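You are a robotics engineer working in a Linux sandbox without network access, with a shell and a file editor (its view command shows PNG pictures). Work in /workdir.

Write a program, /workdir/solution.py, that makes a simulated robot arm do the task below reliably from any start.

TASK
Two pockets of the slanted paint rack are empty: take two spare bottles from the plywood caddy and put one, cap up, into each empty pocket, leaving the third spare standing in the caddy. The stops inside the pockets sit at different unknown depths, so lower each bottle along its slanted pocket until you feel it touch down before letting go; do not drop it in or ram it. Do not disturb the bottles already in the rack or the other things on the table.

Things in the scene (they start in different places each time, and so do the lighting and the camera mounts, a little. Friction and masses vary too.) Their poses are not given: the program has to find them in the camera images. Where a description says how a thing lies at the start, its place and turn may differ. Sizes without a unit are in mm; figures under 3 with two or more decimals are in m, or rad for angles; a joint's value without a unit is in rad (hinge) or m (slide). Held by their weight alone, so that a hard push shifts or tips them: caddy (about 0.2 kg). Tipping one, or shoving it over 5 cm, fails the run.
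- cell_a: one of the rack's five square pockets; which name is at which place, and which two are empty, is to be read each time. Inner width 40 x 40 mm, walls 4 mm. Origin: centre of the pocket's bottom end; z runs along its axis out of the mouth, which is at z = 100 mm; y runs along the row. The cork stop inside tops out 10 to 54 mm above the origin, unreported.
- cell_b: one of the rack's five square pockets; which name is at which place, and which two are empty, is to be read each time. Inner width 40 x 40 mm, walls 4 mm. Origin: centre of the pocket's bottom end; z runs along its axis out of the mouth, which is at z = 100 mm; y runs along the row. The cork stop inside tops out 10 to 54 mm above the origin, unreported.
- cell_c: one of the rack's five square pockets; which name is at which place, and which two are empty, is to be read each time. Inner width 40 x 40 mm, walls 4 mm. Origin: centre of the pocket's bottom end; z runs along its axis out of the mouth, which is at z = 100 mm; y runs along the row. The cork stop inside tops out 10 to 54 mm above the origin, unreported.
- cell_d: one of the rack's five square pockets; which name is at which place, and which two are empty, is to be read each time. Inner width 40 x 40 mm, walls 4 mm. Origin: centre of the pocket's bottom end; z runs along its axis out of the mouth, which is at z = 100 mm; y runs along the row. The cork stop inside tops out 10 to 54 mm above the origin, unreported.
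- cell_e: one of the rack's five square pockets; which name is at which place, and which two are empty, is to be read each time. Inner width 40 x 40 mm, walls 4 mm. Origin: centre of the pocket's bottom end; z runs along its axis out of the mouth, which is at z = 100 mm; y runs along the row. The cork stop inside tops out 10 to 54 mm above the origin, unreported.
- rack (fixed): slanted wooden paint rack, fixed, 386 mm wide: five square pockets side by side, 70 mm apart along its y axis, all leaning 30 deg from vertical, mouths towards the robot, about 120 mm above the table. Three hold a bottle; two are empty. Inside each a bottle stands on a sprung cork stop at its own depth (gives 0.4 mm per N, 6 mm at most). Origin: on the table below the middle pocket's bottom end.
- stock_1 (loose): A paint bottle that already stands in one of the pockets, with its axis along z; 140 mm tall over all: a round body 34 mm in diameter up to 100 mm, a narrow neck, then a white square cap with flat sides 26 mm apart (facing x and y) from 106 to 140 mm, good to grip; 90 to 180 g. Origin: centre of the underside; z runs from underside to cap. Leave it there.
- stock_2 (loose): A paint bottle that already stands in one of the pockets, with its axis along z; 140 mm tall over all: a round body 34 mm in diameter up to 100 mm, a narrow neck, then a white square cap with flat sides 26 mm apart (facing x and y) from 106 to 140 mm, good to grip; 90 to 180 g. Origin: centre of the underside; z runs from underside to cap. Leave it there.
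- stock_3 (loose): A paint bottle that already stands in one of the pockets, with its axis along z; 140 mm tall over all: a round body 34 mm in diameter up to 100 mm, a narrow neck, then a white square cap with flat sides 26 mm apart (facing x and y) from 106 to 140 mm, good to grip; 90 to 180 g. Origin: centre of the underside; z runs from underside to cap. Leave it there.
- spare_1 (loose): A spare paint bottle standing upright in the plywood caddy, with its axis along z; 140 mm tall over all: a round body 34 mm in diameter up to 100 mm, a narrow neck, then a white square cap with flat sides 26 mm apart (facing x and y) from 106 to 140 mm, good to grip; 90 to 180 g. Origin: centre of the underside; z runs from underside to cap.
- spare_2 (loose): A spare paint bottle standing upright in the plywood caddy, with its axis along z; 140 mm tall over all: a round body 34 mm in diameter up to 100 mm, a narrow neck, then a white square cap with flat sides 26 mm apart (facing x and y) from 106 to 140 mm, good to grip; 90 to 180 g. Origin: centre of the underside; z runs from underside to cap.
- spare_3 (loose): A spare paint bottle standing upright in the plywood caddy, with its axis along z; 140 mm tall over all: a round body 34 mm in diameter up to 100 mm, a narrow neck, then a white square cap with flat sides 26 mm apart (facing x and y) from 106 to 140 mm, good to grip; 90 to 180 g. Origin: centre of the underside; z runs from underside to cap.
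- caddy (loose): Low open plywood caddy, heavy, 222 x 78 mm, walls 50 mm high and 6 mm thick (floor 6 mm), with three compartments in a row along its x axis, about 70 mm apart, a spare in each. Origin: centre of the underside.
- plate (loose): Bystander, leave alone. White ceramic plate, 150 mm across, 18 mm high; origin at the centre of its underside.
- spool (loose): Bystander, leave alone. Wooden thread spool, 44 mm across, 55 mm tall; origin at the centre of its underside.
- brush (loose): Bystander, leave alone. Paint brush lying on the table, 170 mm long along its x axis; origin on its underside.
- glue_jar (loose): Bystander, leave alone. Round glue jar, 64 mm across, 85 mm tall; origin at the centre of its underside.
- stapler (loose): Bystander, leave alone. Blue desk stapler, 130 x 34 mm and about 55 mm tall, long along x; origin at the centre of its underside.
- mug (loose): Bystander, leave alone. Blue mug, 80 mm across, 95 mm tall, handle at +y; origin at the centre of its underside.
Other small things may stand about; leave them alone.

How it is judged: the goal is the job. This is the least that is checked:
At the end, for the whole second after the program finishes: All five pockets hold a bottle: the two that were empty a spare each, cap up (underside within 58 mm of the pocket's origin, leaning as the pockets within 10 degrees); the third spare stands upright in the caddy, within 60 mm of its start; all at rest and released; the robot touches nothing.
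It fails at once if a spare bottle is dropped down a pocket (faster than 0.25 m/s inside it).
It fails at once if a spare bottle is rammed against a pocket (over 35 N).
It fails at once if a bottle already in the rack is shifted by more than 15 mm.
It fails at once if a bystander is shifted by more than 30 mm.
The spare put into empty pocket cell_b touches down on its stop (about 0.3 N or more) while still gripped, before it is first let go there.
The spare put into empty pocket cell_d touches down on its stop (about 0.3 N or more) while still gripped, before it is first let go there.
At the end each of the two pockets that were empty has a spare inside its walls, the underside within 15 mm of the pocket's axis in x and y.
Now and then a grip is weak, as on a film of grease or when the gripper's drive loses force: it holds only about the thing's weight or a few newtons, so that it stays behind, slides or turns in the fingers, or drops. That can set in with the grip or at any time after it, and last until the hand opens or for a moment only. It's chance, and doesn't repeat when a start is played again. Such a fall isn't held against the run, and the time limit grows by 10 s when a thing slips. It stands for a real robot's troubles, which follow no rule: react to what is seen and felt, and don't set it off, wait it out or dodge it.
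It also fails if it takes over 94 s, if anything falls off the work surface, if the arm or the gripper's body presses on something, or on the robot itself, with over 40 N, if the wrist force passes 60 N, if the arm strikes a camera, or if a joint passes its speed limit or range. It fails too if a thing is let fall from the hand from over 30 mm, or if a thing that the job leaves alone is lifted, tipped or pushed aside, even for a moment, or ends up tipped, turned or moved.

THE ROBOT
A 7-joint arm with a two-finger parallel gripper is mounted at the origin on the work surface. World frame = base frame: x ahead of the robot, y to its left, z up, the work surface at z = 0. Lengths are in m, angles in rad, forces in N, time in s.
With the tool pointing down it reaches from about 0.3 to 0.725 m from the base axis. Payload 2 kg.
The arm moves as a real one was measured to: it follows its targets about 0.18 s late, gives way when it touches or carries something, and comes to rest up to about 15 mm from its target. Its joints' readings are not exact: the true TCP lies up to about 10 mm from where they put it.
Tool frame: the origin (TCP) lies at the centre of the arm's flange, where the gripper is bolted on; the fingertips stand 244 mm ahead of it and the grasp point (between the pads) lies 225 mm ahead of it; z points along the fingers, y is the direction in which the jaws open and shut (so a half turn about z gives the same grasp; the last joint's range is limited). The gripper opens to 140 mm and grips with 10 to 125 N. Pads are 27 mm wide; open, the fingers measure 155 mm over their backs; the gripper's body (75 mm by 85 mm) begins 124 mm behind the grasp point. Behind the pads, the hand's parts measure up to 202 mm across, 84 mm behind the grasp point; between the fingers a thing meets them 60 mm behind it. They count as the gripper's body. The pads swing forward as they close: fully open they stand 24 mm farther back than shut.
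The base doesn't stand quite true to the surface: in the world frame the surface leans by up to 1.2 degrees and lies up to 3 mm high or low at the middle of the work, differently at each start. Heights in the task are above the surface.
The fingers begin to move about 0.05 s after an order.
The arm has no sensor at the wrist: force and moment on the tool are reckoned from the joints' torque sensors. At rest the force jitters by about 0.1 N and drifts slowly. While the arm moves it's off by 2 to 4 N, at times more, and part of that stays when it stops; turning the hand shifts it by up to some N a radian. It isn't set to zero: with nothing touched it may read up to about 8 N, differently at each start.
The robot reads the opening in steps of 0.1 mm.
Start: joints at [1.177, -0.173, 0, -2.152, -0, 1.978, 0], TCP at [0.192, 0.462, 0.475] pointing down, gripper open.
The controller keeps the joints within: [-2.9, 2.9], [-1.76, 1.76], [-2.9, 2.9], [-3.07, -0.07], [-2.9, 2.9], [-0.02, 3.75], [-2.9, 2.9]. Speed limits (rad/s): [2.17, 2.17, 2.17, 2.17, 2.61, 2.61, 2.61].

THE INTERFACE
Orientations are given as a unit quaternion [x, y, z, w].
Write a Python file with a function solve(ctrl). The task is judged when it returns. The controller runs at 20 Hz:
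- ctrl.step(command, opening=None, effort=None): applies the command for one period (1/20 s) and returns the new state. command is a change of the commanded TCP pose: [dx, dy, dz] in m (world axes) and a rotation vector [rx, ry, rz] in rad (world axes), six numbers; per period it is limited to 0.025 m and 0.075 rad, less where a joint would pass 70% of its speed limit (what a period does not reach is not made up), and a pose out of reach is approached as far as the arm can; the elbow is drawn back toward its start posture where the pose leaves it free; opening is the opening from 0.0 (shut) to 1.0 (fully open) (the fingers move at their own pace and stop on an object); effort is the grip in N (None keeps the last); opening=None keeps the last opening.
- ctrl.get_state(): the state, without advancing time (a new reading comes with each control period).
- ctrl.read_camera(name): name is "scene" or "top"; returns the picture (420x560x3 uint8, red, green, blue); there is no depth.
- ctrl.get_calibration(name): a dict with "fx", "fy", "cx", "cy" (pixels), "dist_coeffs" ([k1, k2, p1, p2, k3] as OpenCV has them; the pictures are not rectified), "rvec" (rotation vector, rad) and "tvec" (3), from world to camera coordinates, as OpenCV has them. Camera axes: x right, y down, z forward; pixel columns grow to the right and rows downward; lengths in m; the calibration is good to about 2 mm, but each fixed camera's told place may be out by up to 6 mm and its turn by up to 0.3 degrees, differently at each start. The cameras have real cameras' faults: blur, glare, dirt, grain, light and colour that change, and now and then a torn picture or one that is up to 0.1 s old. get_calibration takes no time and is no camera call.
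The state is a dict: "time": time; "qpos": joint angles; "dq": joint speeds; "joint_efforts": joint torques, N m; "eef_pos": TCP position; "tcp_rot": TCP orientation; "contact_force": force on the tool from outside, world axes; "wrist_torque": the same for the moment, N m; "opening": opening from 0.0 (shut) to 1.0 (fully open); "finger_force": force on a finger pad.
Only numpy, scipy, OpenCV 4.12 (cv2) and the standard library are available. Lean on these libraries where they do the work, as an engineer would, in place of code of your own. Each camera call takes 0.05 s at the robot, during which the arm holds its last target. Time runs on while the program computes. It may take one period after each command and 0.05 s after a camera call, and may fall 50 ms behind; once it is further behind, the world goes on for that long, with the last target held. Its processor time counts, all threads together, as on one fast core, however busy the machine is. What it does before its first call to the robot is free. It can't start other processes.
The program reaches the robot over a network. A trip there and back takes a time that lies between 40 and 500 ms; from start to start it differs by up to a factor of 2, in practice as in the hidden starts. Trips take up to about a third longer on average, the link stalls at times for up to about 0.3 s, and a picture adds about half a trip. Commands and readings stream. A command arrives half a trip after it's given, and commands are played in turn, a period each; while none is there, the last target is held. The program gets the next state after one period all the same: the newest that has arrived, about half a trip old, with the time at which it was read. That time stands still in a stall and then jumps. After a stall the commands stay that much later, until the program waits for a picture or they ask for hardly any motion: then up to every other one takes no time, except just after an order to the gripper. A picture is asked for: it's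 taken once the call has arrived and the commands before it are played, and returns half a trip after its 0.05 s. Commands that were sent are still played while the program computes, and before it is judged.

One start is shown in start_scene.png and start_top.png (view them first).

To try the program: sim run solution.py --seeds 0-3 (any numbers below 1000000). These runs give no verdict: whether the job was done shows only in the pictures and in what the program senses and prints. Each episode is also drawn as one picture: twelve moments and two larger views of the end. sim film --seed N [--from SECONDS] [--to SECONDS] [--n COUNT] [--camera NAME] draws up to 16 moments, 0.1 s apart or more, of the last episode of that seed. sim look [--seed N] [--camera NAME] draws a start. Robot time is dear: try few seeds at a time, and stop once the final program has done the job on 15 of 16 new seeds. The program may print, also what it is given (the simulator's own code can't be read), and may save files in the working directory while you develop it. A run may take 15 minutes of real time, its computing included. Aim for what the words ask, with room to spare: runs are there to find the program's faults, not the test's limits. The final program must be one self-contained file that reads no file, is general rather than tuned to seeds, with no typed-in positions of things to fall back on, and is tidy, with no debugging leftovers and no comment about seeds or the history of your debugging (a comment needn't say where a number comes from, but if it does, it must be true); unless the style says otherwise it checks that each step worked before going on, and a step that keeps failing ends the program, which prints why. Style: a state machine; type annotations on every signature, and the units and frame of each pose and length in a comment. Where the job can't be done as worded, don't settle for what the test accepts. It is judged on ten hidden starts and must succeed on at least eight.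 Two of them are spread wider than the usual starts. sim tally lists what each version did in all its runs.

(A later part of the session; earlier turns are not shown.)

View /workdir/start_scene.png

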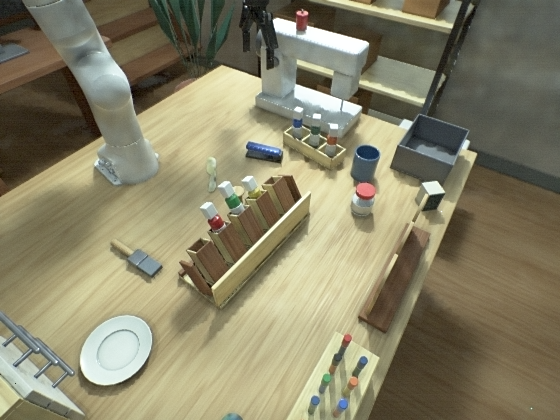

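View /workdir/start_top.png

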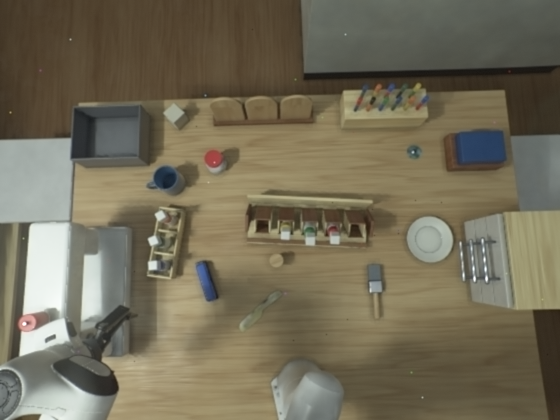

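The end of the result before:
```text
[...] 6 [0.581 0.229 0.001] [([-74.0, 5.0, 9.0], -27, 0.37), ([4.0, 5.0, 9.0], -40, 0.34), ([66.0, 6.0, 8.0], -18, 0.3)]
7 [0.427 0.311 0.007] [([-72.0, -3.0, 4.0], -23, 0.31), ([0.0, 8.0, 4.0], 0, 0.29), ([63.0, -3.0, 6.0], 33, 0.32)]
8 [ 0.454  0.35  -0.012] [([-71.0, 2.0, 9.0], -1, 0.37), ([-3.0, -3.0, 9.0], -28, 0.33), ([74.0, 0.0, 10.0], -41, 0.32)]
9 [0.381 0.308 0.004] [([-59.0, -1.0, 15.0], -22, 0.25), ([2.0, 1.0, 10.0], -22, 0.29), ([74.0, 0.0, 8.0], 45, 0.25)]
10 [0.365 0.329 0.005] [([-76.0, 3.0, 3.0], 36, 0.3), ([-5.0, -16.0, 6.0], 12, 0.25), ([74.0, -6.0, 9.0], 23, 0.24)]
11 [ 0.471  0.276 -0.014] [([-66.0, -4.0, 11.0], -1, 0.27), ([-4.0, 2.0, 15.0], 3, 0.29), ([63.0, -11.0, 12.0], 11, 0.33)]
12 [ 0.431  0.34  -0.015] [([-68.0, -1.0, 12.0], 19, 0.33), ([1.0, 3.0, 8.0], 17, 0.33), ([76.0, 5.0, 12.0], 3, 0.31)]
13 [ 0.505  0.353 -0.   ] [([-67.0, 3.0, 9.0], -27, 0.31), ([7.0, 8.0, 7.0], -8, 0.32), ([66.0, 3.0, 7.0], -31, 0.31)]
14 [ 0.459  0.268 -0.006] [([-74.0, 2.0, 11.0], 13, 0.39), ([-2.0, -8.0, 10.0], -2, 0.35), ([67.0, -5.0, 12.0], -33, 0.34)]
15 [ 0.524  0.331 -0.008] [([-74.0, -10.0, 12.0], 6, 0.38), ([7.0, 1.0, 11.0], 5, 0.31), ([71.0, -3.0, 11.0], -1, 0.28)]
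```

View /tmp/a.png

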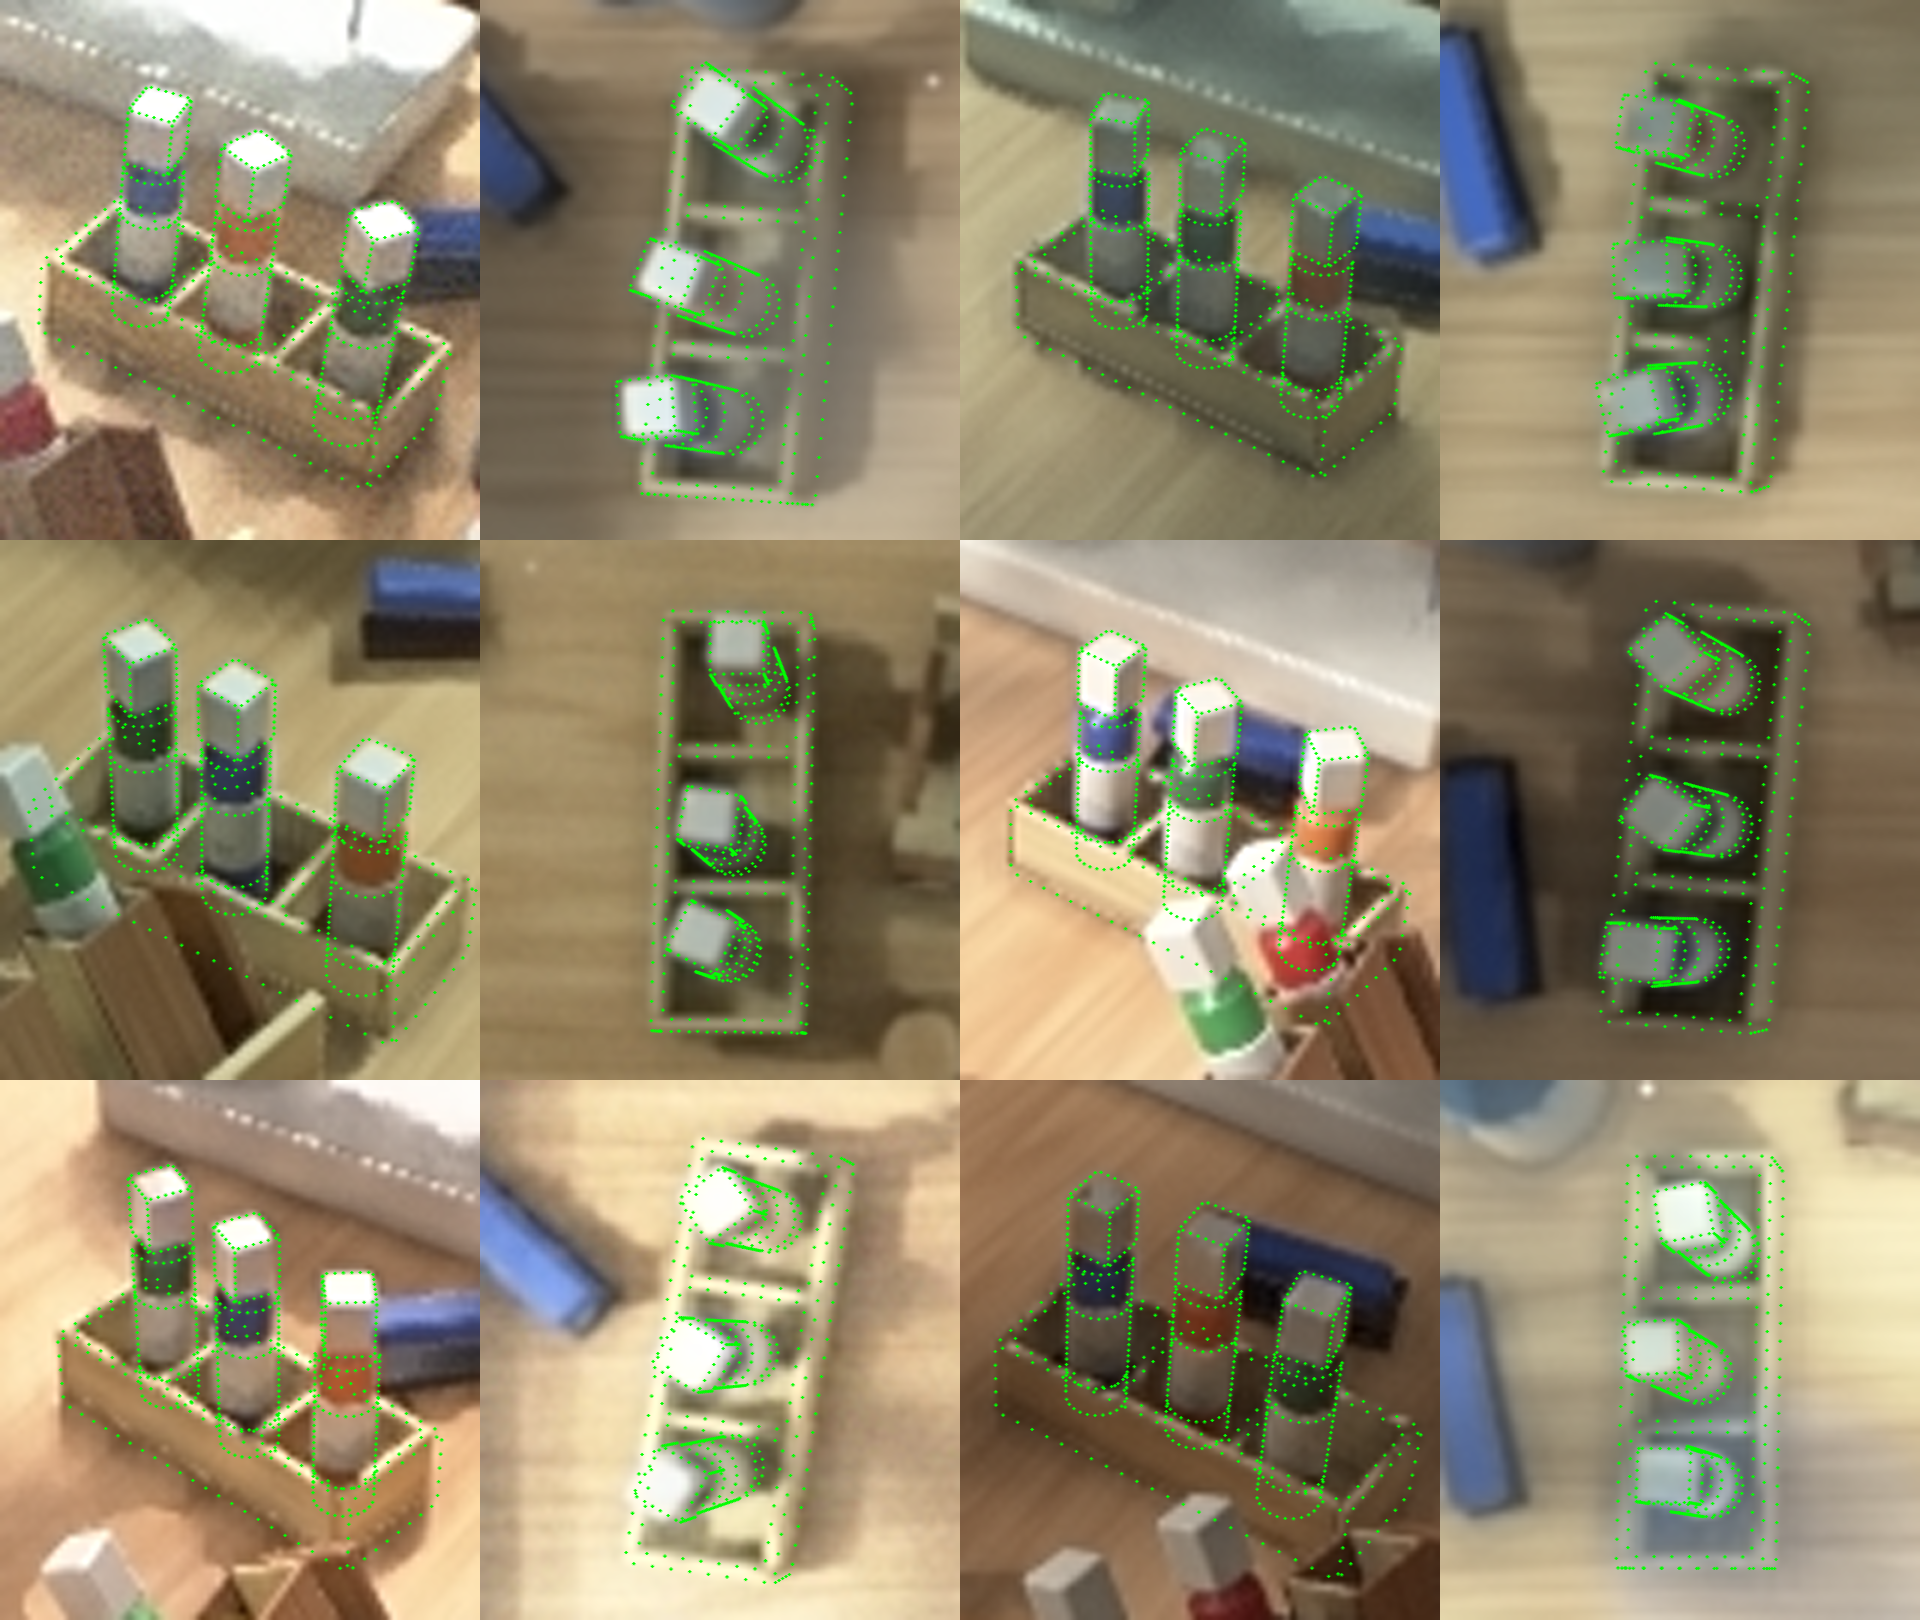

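```bash
cd /workdir/dev; cat > rec.py <<'E'

class _Rec:
    def __init__(s,c): s.c=c; s.log=[]; s.pics=[]; s.marks=[]
    def step(s,cmd,opening=None,effort=None):
        st=s.c.step(cmd,opening,effort); s.log.append((np.array(cmd),opening,effort,st)); return st
    def get_state(s): return s.c.get_state()
    def get_calibration(s,n): return s.c.get_calibration(n)
    def read_camera(s,n):
        im=s.c.read_camera(n); s.pics.append((n,len(s.log),s.c.get_state(),im)); return im
_solve=solve
def solve(ctrl):
    import pickle,time,traceback
    r=_Rec(ctrl)
    try: _solve(r)
    except Exception: print(traceback.format_exc())
    fn=f'/workdir/data/r_{time.time():.5f}.pkl'
    pickle.dump(dict(log=r.log,pics=r.pics,cal={n:ctrl.get_calibration(n) for n in('scene','top')}),open(fn,'wb'));print(fn)
E
cat > run.sh <<'E'
#!/bin/bash
# run.sh program seeds
cd /workdir; cat $1 dev/rec.py > dev/recorded.py
sim run dev/recorded.py --seeds $2 > /tmp/o.txt; python3 - <<'P'
import re,os
t=open('/tmp/o.txt').read()
for blk in re.split(r'(?m)^(?=seed \d+:)',t):
    m=re.search(r'^seed (\d+):.*?(/workdir/data/r_\S+pkl)',blk,re.S)
    if m: os.rename(m[2],f'/workdir/data/run{m[1]}.pkl')
print(re.sub(r' */workdir/data/r_\S+pkl\n','',t))
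P
E
chmod +x run.sh
cat > probe_body.py <<'E'

def rv(R): return Rotation.from_matrix(R).as_rotvec()
G=pose(z=.225)
class Arm:
    def __init__(s,c): s.c=c; s.st=c.get_state(); s.cmd=s.meas()
    def meas(s): return Pose(Rotation.from_quat(s.st['tcp_rot']).as_matrix(),np.array(s.st['eef_pos']))@G
    def go(s,P,**k):
        a,b=s.cmd@G.inverse(),P@G.inverse()
        s.st=s.c.step(np.r_[b.pos-a.pos,rv(b.rot@a.rot.T)],**k); s.cmd=P
    def move(s,P,T,**k):
        A=s.cmd;r=rv(P.rot@A.rot.T);n=round(T*20)
        for i in range(1,n+1):
            u=i/n;u=u**3*(10-15*u+6*u*u);s.go(Pose(turn(r*u)@A.rot,A.pos+u*(P.pos-A.pos)),**k)
    def wait(s,T,**k):
        for i in range(round(T*20)): s.go(s.cmd,**k)
    def err(s,P): m=s.meas(); return np.r_[P.pos-m.pos,rv(P.rot@m.rot.T)]
    def rep(s,n,P): print(n,round(s.st['time'],2),(s.err(P)*1e3).round(1),s.st['contact_force'].round(2),round(s.st['opening']*140,1),round(s.st['finger_force'],1),s.st['qpos'].round(2))
    def settle(s,P,T):
        for i in range(round(T*20)):
            e=s.err(P)*.1; s.go(Pose(turn(e[3:])@s.cmd.rot,s.cmd.pos+e[:3]))
FLIP=np.diag([1.,-1,-1])
def solve(c):
    cams={n:Camera(c.get_calibration(n)) for n in('scene','top')}
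    def look(): return [View(cams[n],np.median([c.read_camera(n) for _ in range(3)],0)) for n in cams]
    Q,occ,C,S=perceive(look()); a=Arm(c)
    B=S[1][0]; yaw=np.arctan2(B.rot[1,0],B.rot[0,0]); p=B.apply([0,0,.14]); e=cams['top'].centre; z=(p[2]+2*.146)/3; p=e+(p-e)*(z-e[2])/(p[2]-e[2])
    print(p,yaw)
    R=turn(yaw*EZ)@FLIP; grasp=Pose(R,p-.014*EZ)
    up=Pose(R,grasp.pos+.055*EZ)
    a.move(Pose(R,grasp.pos+.11*EZ),2.5,opening=.46); a.move(up,1); a.wait(.6); a.rep('up',up); a.settle(up,1.5); a.rep('up',up); look()
    a.move(Pose(a.cmd.rot,a.cmd.pos-.055*EZ),1.2); a.wait(.5); a.rep('down',grasp); a.settle(grasp,1); a.rep('down',grasp)
    a.wait(1.2,opening=0,effort=60); a.rep('grip',grasp)
    hi=Pose(R,grasp.pos+.21*EZ); a.move(hi,2); a.wait(.6); a.rep('hi',hi)
    i=int(np.argmin(occ)); F=Q@pocket(i)
    opts=[F.rot@turn(k*np.pi/2*EZ) @FLIP for k in(1,-1)]; R2=min(opts,key=lambda r:np.linalg.norm(rv(r@R.T)))
    at=lambda h:Pose(R2,F.apply([0,0,.1+h+.126]))
    a.move(at(.12),3.5); a.wait(.5); a.rep('far',at(.12))
    a.move(at(.025),1.5); a.wait(.6); a.rep('hover',at(.025)); a.settle(at(.025),2); a.rep('hover',at(.025)); a.wait(.4); look(); a.rep('hover',at(.025))
    for ax in(0,1):
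        for sg in(1,-1):
            for k in range(40): a.go(Pose(a.cmd.rot,a.cmd.pos+sg*.0004*F.rot[:,ax]))
            a.wait(.4); a.rep('ramp',at(.025))
    a.move(Pose(a.cmd.rot,a.cmd.pos+.05*F.rot[:,2]),1.5);a.wait(.6);a.rep('out',at(.075));look()
    print(F.rot.tolist())
E
cat vp.py probe_body.py > probe.py; ./run.sh dev/probe.py 2-3
```

```text
seed 2: ran (39.02 s, 1.27 s of it while the program computed)
  peaks (forces smoothed over 0.04 s; joint_speed as a share of its limit): {'wrist_N': 3.22, 'joint_speed': 0.26}
  printed:
    [0.47549007 0.17044705 0.14828687] -0.1828056916840434
    up 6.08 [ -2.7   4.3  -2.7  21.2  -4.7 -11.6] [-1.73 -1.54 -2.15] 64.4 0.0 [ 0.51 -0.1  -0.16 -2.22 -0.04  2.11  0.54]
    up 7.58 [-1.6 -0.8  2.1  0.4 -1.4  4.3] [-2.79 -1.56 -3.19] 64.4 0.0 [ 0.45 -0.1  -0.1  -2.24 -0.01  2.14  0.54]
    down 10.42 [ 4.1  0.4 -4.1 -3.7  5.7 10.1] [-1.15 -2.21 -4.48] 64.4 0.0 [ 0.41 -0.06 -0.07 -2.33 -0.    2.28  0.54]
    down 11.41 [ 4.   0.7  2.4 -0.4  0.6  9.9] [-2.16 -2.19 -2.45] 64.4 0.0 [ 0.4  -0.04 -0.05 -2.33 -0.    2.28  0.54]
    grip 12.62 [2.7 0.9 3.  0.1 1.2 3.7] [-0.65 -1.96 -3.29] 24.8 58.1 [ 0.38 -0.04 -0.04 -2.33 -0.    2.29  0.53]
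    hi 15.21 [-0.4 -0.6  6.1 -1.9  2.1  3. ] [-2.49 -0.91 -5.25] 24.8 58.1 [ 0.37 -0.18 -0.02 -1.93 -0.    1.76  0.53]
    far 19.21 [  3.1   2.4   4.2  -4.9 -38.5  -8. ] [-2.74  1.15 -5.74] 24.8 58.1 [-0.51 -0.95 -0.26 -2.68  0.05  2.16  1.  ]
    hover 21.32 [  6.    0.7   2.9  -9.4 -29.9  13.4] [-2.68  0.81 -6.12] 24.8 58.1 [-0.53 -0.76 -0.19 -2.81  0.19  2.47  0.93]
    hover 23.32 [-2.6 -0.3  0.5  2.3  5.9 -4.9] [-3.77 -0.29 -4.86] 24.8 58.1 [-0.53 -0.76 -0.18 -2.82  0.24  2.51  0.88]
    hover 23.72 [-3.3 -1.3  0.4  3.1  5.4 -6.8] [-4.05 -0.73 -4.6 ] 24.8 58.1 [-0.53 -0.76 -0.18 -2.82  0.24  2.51  0.88]
    ramp 27.32 [-10.1  -5.7  -4.3   5.1  11.5 -12.3] [-3.5  -0.54 -5.79] 24.8 58.1 [-0.53 -0.76 -0.16 -2.81  0.26  2.51  0.88]
    ramp 29.72 [-5.4 -2.3 -0.3  1.7  5.7 -0.9] [-3.08 -0.25 -5.25] 24.8 58.1 [-0.54 -0.76 -0.15 -2.82  0.26  2.51  0.88]
    ramp 32.11 [ -7.7 -12.5   2.4   8.2  -1.  -17.6] [-2.7  -0.5  -6.85] 24.8 58.1 [-0.54 -0.77 -0.13 -2.83  0.27  2.51  0.88]
    ramp 34.47 [-3.7 -6.8  2.4 -0.4  5.3 -0.8] [-1.2  -0.14 -6.64] 24.8 58.1 [-0.55 -0.77 -0.14 -2.83  0.27  2.51  0.88]
    out 36.61 [ -8.2  -6.    5.9 -15.3  24.4   3.8] [-3.93 -0.33 -6.28] 24.8 58.1 [-0.6  -0.88 -0.14 -2.79  0.27  2.35  0.87]
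    [[0.8577918500820665, 0.1588443092580695, -0.48883701511762834], [-0.14370407438164753, 0.9872380860812396, 0.06863017118414383], [0.49350003134640175, 0.011377469269470551, 0.869671358763828]]
seed 3: ran (38.88 s, 1.31 s of it while the program computed)
  peaks (forces smoothed over 0.04 s; joint_speed as a share of its limit): {'wrist_N': 2.7, 'joint_speed': 0.25}
  printed:
    [0.4294947  0.31059053 0.14519365] -0.2527184719626769
    up 6.06 [ -1.6   0.5  -2.1   7.7  -9.7 -11.7] [ 2.61 -1.12  0.5 ] 64.4 0.0 [ 0.73 -0.02 -0.11 -2.14 -0.    2.11  0.87]
    up 7.56 [-1.2 -0.6  1.3  0.8  0.5  1.1] [ 1.6  -2.07 -0.39] 64.4 0.0 [ 0.69 -0.03 -0.07 -2.16 -0.    2.13  0.88]
    down 10.42 [ 3.3  3.3 -3.8 -1.2  6.8  1.2] [ 0.99 -1.5  -0.1 ] 64.4 0.0 [ 0.67  0.01 -0.04 -2.25 -0.    2.27  0.88]
    down 11.42 [3.4 3.3 2.  2.  3.  1.1] [ 0.74 -1.5  -0.45] 64.4 0.0 [ 0.66  0.03 -0.04 -2.25 -0.    2.28  0.88]
    grip 12.61 [2.1 2.2 2.  0.8 4.3 0.9] [ 0.76 -1.01 -0.45] 24.3 59.1 [ 0.65  0.03 -0.03 -2.24 -0.    2.28  0.88]
    hi 15.22 [-0.2  0.5  7.2  0.4  1.   2. ] [ 0.77 -2.21 -2.29] 24.3 58.9 [ 0.65 -0.1  -0.02 -1.86 -0.    1.76  0.88]
    far 19.22 [ -0.4   2.7   7.6   8.6 -40.6  -7.9] [-0.35 -1.58 -1.38] 24.3 59.0 [-0.06 -0.72 -0.21 -2.63 -0.01  2.4   1.27]
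    hover 21.32 [  5.5   1.4   6.9  -2.3 -31.9  13.2] [ 0.37 -1.95 -0.45] 24.3 58.9 [-0.06 -0.49 -0.18 -2.68  0.11  2.7   1.22]
    hover 23.31 [-1.8 -2.2  0.5 -2.9 -0.4 -2.9] [ 2.08 -1.09 -1.85] 24.3 59.0 [-0.06 -0.49 -0.17 -2.69  0.15  2.73  1.17]
    hover 23.71 [-1.5 -2.1  0.9 -3.1 -0.9 -2.6] [ 1.35 -1.3  -2.4 ] 24.3 59.0 [-0.06 -0.49 -0.17 -2.69  0.15  2.73  1.17]
    ramp 27.2 [-6.3 -5.1 -5.5 -1.8 11.3 -2.5] [ 0.59 -2.45 -2.35] 24.3 58.9 [-0.08 -0.49 -0.15 -2.68  0.17  2.73  1.17]
    ramp 29.6 [-1.8 -2.1  0.3 -2.7  3.2 -2.2] [ 1.92 -1.27 -1.11] 24.3 59.0 [-0.09 -0.49 -0.15 -2.69  0.18  2.73  1.15]
    ramp 32.0 [ -2.3 -16.3   2.9  10.   -2.3 -28.8] [ 0.87 -2.44 -1.77] 24.3 58.9 [-0.09 -0.49 -0.11 -2.69  0.19  2.73  1.15]
    ramp 34.4 [-0.3 -4.5  3.2  0.8 -1.  -4.5] [ 1.38 -0.24 -1.78] 24.3 59.0 [-0.1  -0.49 -0.13 -2.69  0.19  2.73  1.15]
    out 36.49 [ -4.4  -4.2   3.1 -15.1  18.9  -1.2] [-0.49 -1.18 -2.39] 24.3 58.9 [-0.14 -0.63 -0.12 -2.69  0.19  2.6   1.15]
    [[0.851798037074218, -0.03723895877456068, -0.5225450832089952], [0.0342073653136956, 0.999295280386857, -0.015453114729668191], [0.5227522933424631, -0.004711957760791514, 0.8524716049577581]]
seed 2 drawn, picture: /workdir/pics/film_18_2.png
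seed 3 drawn, picture: /workdir/pics/film_18_3.png
2 run
```

```bash
cd /workdir/dev; cat > plot.py <<'E'
import cv2,numpy as np
def plot(fn,t,panels,W=1800,H=260):
    out=[];cols=[(0,0,220),(0,150,0),(220,0,0),(0,0,0),(200,0,200),(0,160,200),(160,160,0)]
    for name,Y in panels:
        Y=np.asarray(Y).reshape(len(t),-1);im=np.full((H,W,3),255,np.uint8);lo,hi=Y.min(),Y.max()+1e-9
        X=(t-t[0])/(t[-1]-t[0])*(W-70)+60
        st=10**np.floor(np.log10((hi-lo)/2));st*=2 if (hi-lo)/st>10 else 1
        for v in np.arange(np.ceil(lo/st)*st,hi,st):
            y=int(H-15-(v-lo)/(hi-lo)*(H-25));cv2.line(im,(60,y),(W,y),(220,)*3);cv2.putText(im,'%g'%round(v,4),(0,y+4),0,.4,(0,0,0))
        for s in range(int(t[0])+1,int(t[-1])+1):
            x=int(np.interp(s,t,X));cv2.line(im,(x,0),(x,H),(220,)*3);cv2.putText(im,str(s),(x,H-2),0,.35,(0,0,0))
        for k in range(Y.shape[1]): cv2.polylines(im,[np.c_[X,H-15-(Y[:,k]-lo)/(hi-lo)*(H-25)].astype(np.int32)],False,cols[k],1,cv2.LINE_AA)
        cv2.putText(im,name,(70,14),0,.5,(0,0,0));out.append(im)
    cv2.imwrite(fn,np.vstack(out))
E
cat > t5.py <<'E'
from vp import *
from plot import plot
import pickle
d=pickle.load(open('../data/run2.pkl','rb'));L=d['log'];t=np.array([l[3]['time'] for l in L]);g=lambda k:np.array([l[3][k] for l in L])
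R=Rotation.from_quat(g('tcp_rot'));tip=g('eef_pos')+R.apply([0,0,.35])
Rc=R[0];pc=g('eef_pos')[0].copy();ct=[];er=[]
for i,l in enumerate(L):
    pc=pc+l[0][:3];Rc=Rotation.from_rotvec(l[0][3:])*Rc;ct.append(pc+Rc.apply([0,0,.35]));er.append((Rc*R[i].inv()).as_rotvec())
ct=np.array(ct);m=t>20.5
plot('/tmp/a.png',t,[('cmd-meas tip',np.clip((ct-tip)*1e3,-30,30)),('rot',np.clip(np.array(er)*1e3,-80,80)),('F',g('contact_force')),('open',g('opening')*140),('q3,q5',g('qpos')[:,[2,4]])])
plot('/tmp/c.png',t[m],[('tip '+'xyz'[k],np.c_[ct[m,k],tip[m,k]]*1e3) for k in range(3)])
rows=[]
for s in(2,3):
    d=pickle.load(open(f'../data/run{s}.pkl','rb'));P=d['pics']
    for n,o in(('scene',0),('top',3)):
        row=[]
        for k in(6,12,18):
            st=P[k+o][2];p=st['eef_pos']+Rotation.from_quat(st['tcp_rot']).apply([0,0,.28]);c=Camera(d['cal'][n]).project(p).astype(int)
            im=np.median([P[k+o+j][3] for j in range(3)],0).astype(np.uint8)[...,::-1]
            row.append(cv2.resize(im[c[1]-45:c[1]+45,c[0]-55:c[0]+55],None,fx=5,fy=5,interpolation=cv2.INTER_CUBIC))
        rows.append(np.hstack(row))
cv2.imwrite('/tmp/b.png',np.vstack(rows))
E
python3 t5.py
```

View /tmp/a.png

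View /tmp/c.png

View /tmp/b.png

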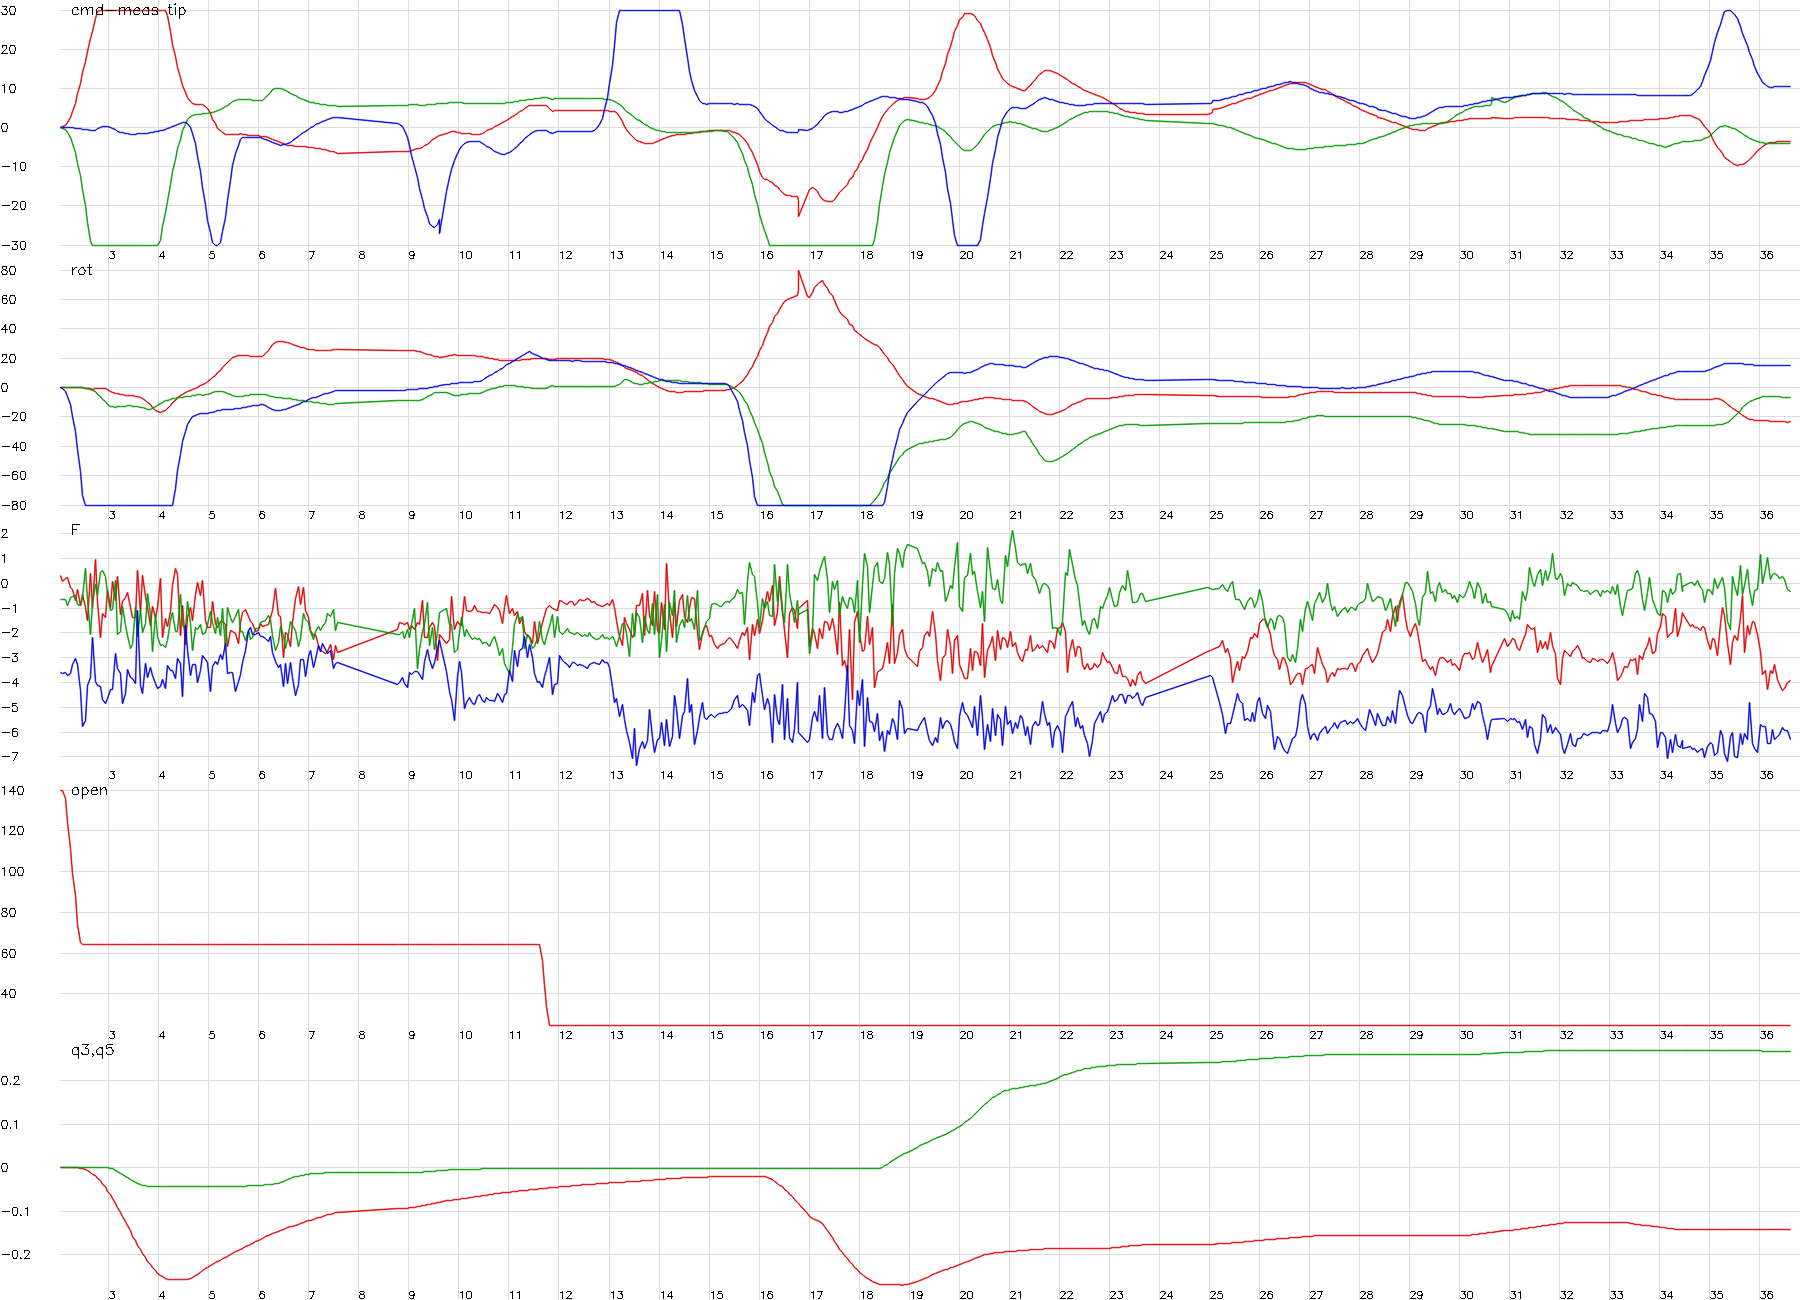

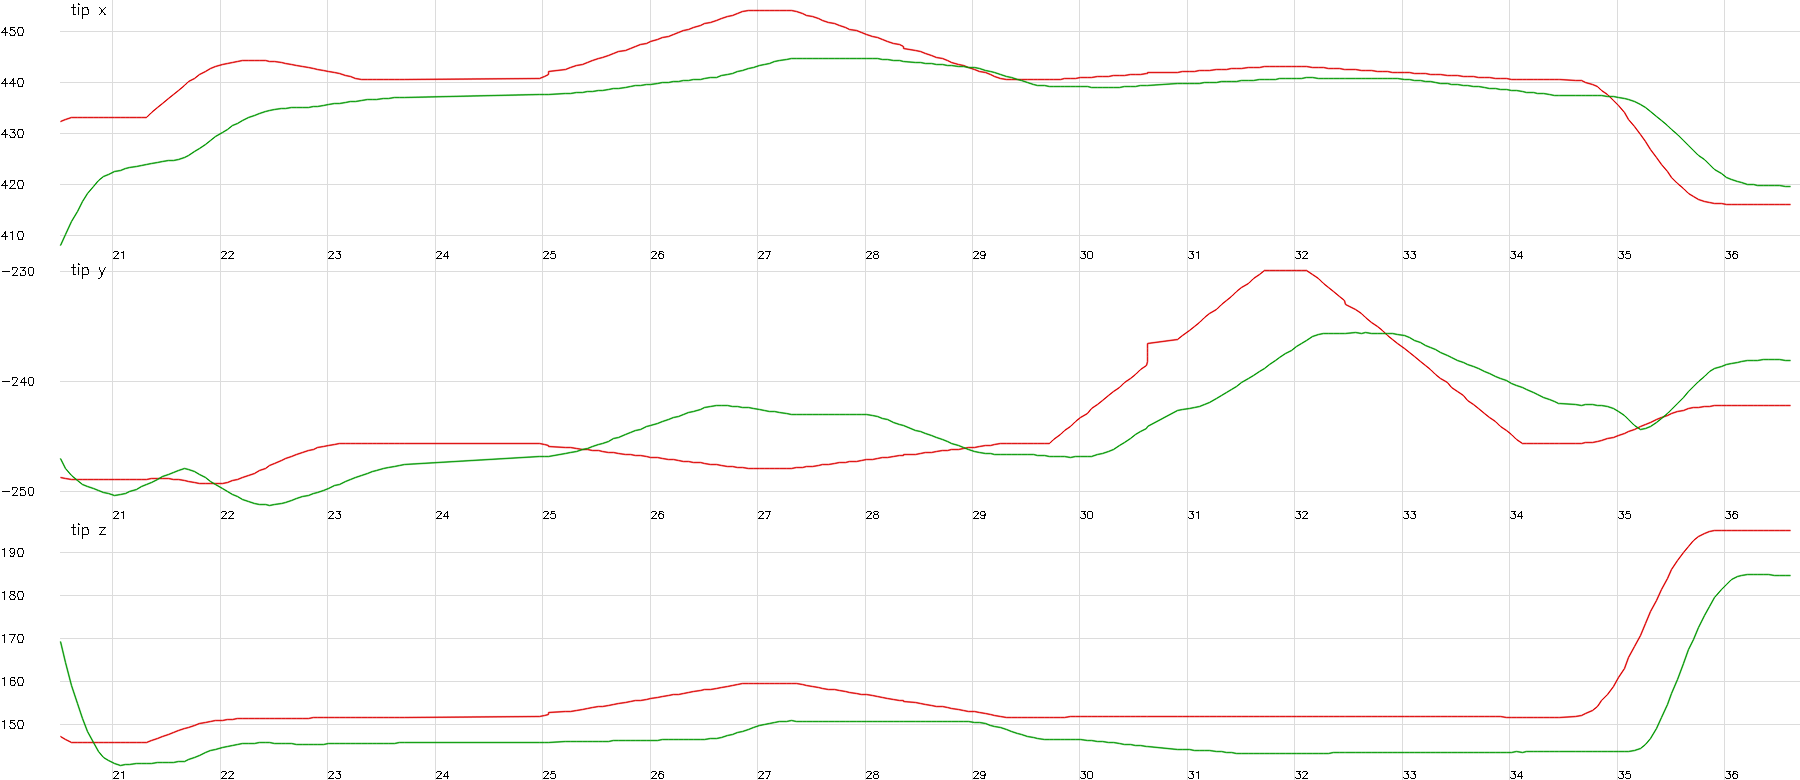

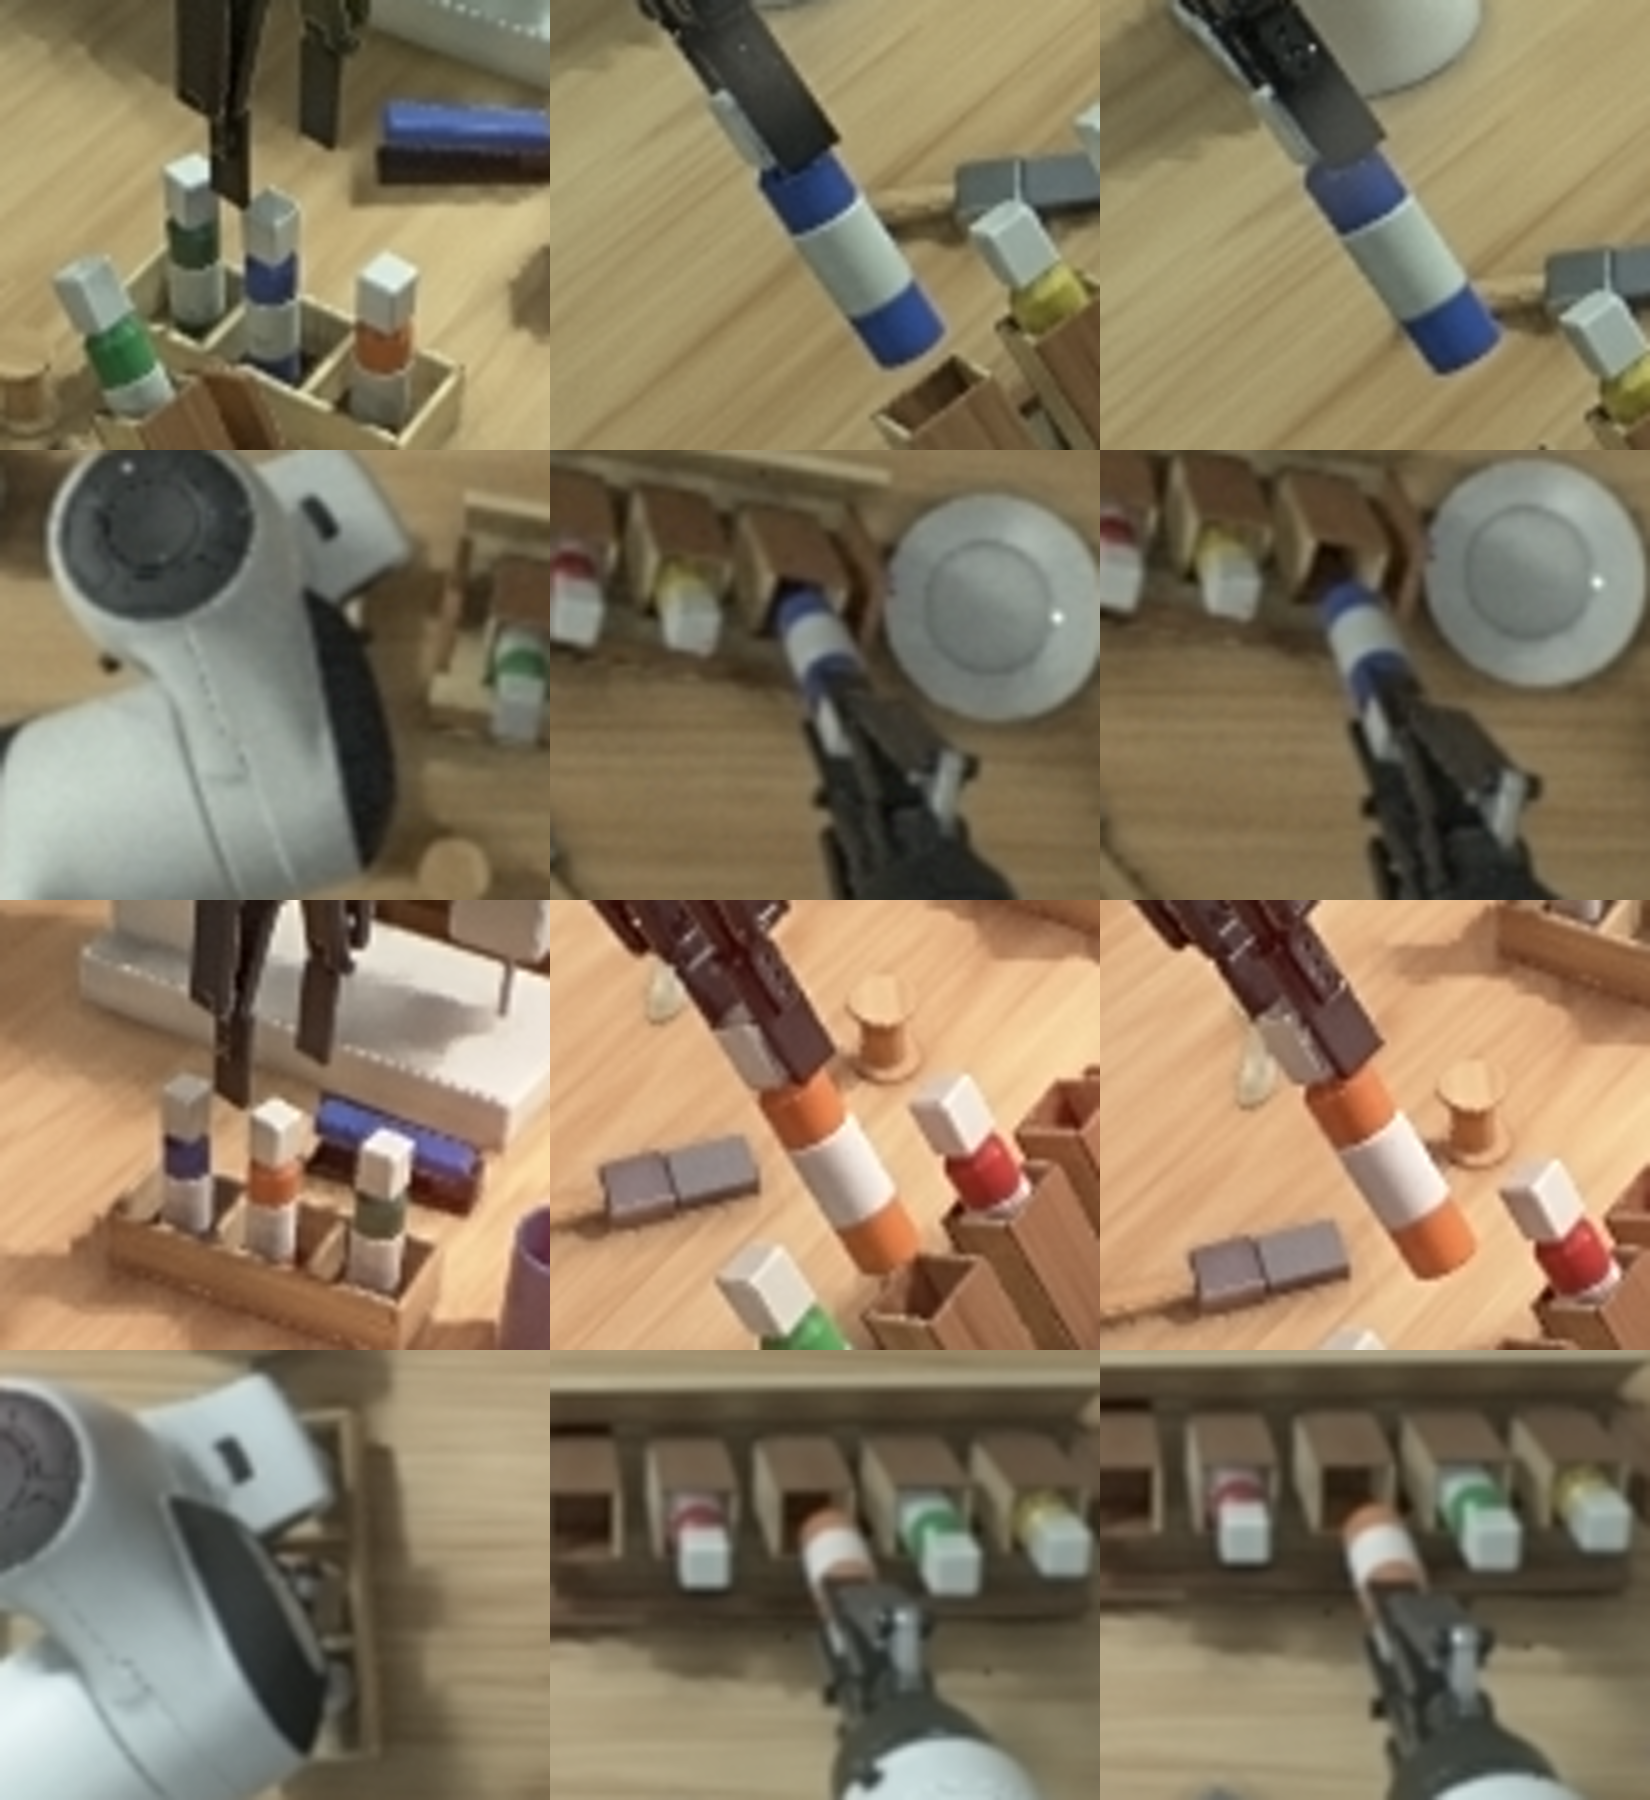

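```bash
cd /workdir/dev; cat > t6.py <<'E'
from vp import *
import pickle
rows=[]
for s in(2,3):
    d=pickle.load(open(f'../data/run{s}.pkl','rb'));P=d['pics'];cams=[Camera(d['cal'][n]) for n in('scene','top')]
    look=lambda k:[View(cams[i],np.median([P[k+3*i+j][3] for j in range(3)],0)) for i in(0,1)]
    tool=lambda k:Pose(Rotation.from_quat(P[k][2]['tcp_rot']).as_matrix(),P[k][2]['eef_pos'])
    Q,occ,C,S=perceive(look(0));row=[]
    v=look(6)[0];T=tool(7)
    def fw(T,L=.04,th=.0075,tip=.239):
        B=[box(T,(-.0135,.0135),sorted((sg*.0322,sg*(.0322+th))),(tip-.065,tip)) for sg in(1,-1)]
        w=visible(join(box_wire(b,.003) for b in B),v.camera.centre,B);return w[:,T.inverse().apply(w[0])[:,2]>tip-L]
    w=fw(T);ray=w[0].mean(0)-v.camera.centre;a=np.cross(ray,EZ);a/=np.linalg.norm(a);b=np.cross(a,ray);b/=np.linalg.norm(b)
    g=np.arange(-.02,.02,.0005);sh=(g[:,None,None]*a+g[None,:,None]*b).reshape(-1,3);sc=v.response(w[0]+sh[:,None],w[1]).mean(1);k=sc.argmax()
    print('fingers',sh[k].round(4),sc[k],'next',sc[np.linalg.norm(sh-sh[k],axis=1)>.007].max());w[0]+=sh[k];c=v.camera.project(w[0].mean(0)).astype(int)
    row.append(draw(v,w,(c[0]-30,c[1]-35,c[0]+30,c[1]+35),6))
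    for k in(12,18):
        V=look(k);T=tool(k+2);B=T@Pose(np.diag([1.,-1,-1]),np.array([0,0,.351]))
        def W(B,r): 
            o=[bottle_wire(B.inverse().apply(v.camera.centre),.003,rings=r,cap=False) for v in V];return [w[:,w[0][:,2]<.09] for w in o]
        w=W(B,(0,.024,.07));g=np.arange(-.02,.02,.002);sh=np.array(list(itertools.product(g,g,g)))
        sc=sum(v.response(place(B,x)[0]+sh[:,None],place(B,x)[1]).mean(1) for v,x in zip(V,w));B=Pose(B.rot,B.pos+sh[sc.argmax()])
        r=(.024,.07)
        for it in range(2):
            w=W(B,(0,*r));mk=lambda q:B@pose(z=.04)@Pose(turn([q[3],q[4],0]),q[:3])@pose(z=-.04)
            q,sc=climb(lambda q:sum(v.response(*place(mk(q),x)).mean() for v,x in zip(V,w))/2,[.001]*3+[.02]*2);B=mk(q)
            q,_=climb(lambda q:sum(v.response(*place(B,x)).mean() for v,x in zip(V,W(B,(r[0]+q[0],r[1]+q[1])))),[.001,.001]);r=r+q
        H=T.inverse()@B;print(sc,r,'held',H.pos.round(4),H.rot[:,2].round(3), [v.response(*place(B,x)).mean() for v,x in zip(V,w)])
        for v,x in zip(V,w):
            c=v.camera.project(B.apply([0,0,.04])).astype(int);row.append(draw(v,place(B,x),(c[0]-30,c[1]-35,c[0]+30,c[1]+35),6))
    rows.append(np.hstack(row))
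cv2.imwrite('/tmp/a.png',np.vstack(rows))
# kinematics check
def fk(q):
    T=np.eye(4)
    for (a,dd,al),th in zip([(0,.333,0),(0,0,-1),(0,.316,1),(.0825,0,1),(-.0825,.384,-1),(0,0,1),(.088,.107,1)],q):
        A=np.eye(4);A[:3,:3]=turn(al*np.pi/2*EX);A[0,3]=a;B=np.eye(4);B[:3,:3]=turn(th*EZ);B[2,3]=dd;T=T@A@B
    return T
st=d['log'][400][3];print(fk(st['qpos']),st['eef_pos'],Rotation.from_quat(st['tcp_rot']).as_matrix())
E
python3 t6.py
```

View /tmp/a.png

```text
fingers [-0.0019  0.002   0.0036] 0.5349628506231963 next 0.4190278766328279
0.4854420301747433 [0.02616151 0.07040041] held [-0.0021 -0.0048  0.3417] [ 0.018  0.023 -1.   ] [np.float64(0.5220875835747858), np.float64(0.4487964767747008)]
0.46441680501902827 [0.0254251  0.06981206] held [-0.0028 -0.0048  0.342 ] [ 0.018  0.007 -1.   ] [np.float64(0.4850550437686588), np.float64(0.4437785662693977)]
fingers [-0.005  -0.0044 -0.0021] 0.5281694849938013 next 0.4510991829918599
0.44602927864810227 [0.0261467  0.07116998] held [ 8.200e-03 -3.000e-04  3.434e-01] [-0.02   0.037 -0.999] [np.float64(0.4249594028206912), np.float64(0.46709915447551337)]
0.4861204775019546 [0.02724855 0.0718895 ] held [ 0.0073 -0.0014  0.345 ] [-0.021  0.044 -0.999] [np.float64(0.47123818728687183), np.float64(0.5010027677170373)]
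[[ 0.04011041 -0.85160751  0.52264309  0.40174059]
 [-0.99919259 -0.03539348  0.01901234 -0.10275749]
 [ 0.00230711 -0.5229837  -0.85233956  0.44236254]
 [ 0.          0.          0.          1.        ]] [ 0.40172282 -0.10275813  0.44239152] [[ 0.04011041 -0.85160751  0.52264309]
 [-0.99919259 -0.03539348  0.01901234]
 [ 0.00230711 -0.5229837  -0.85233956]]
```

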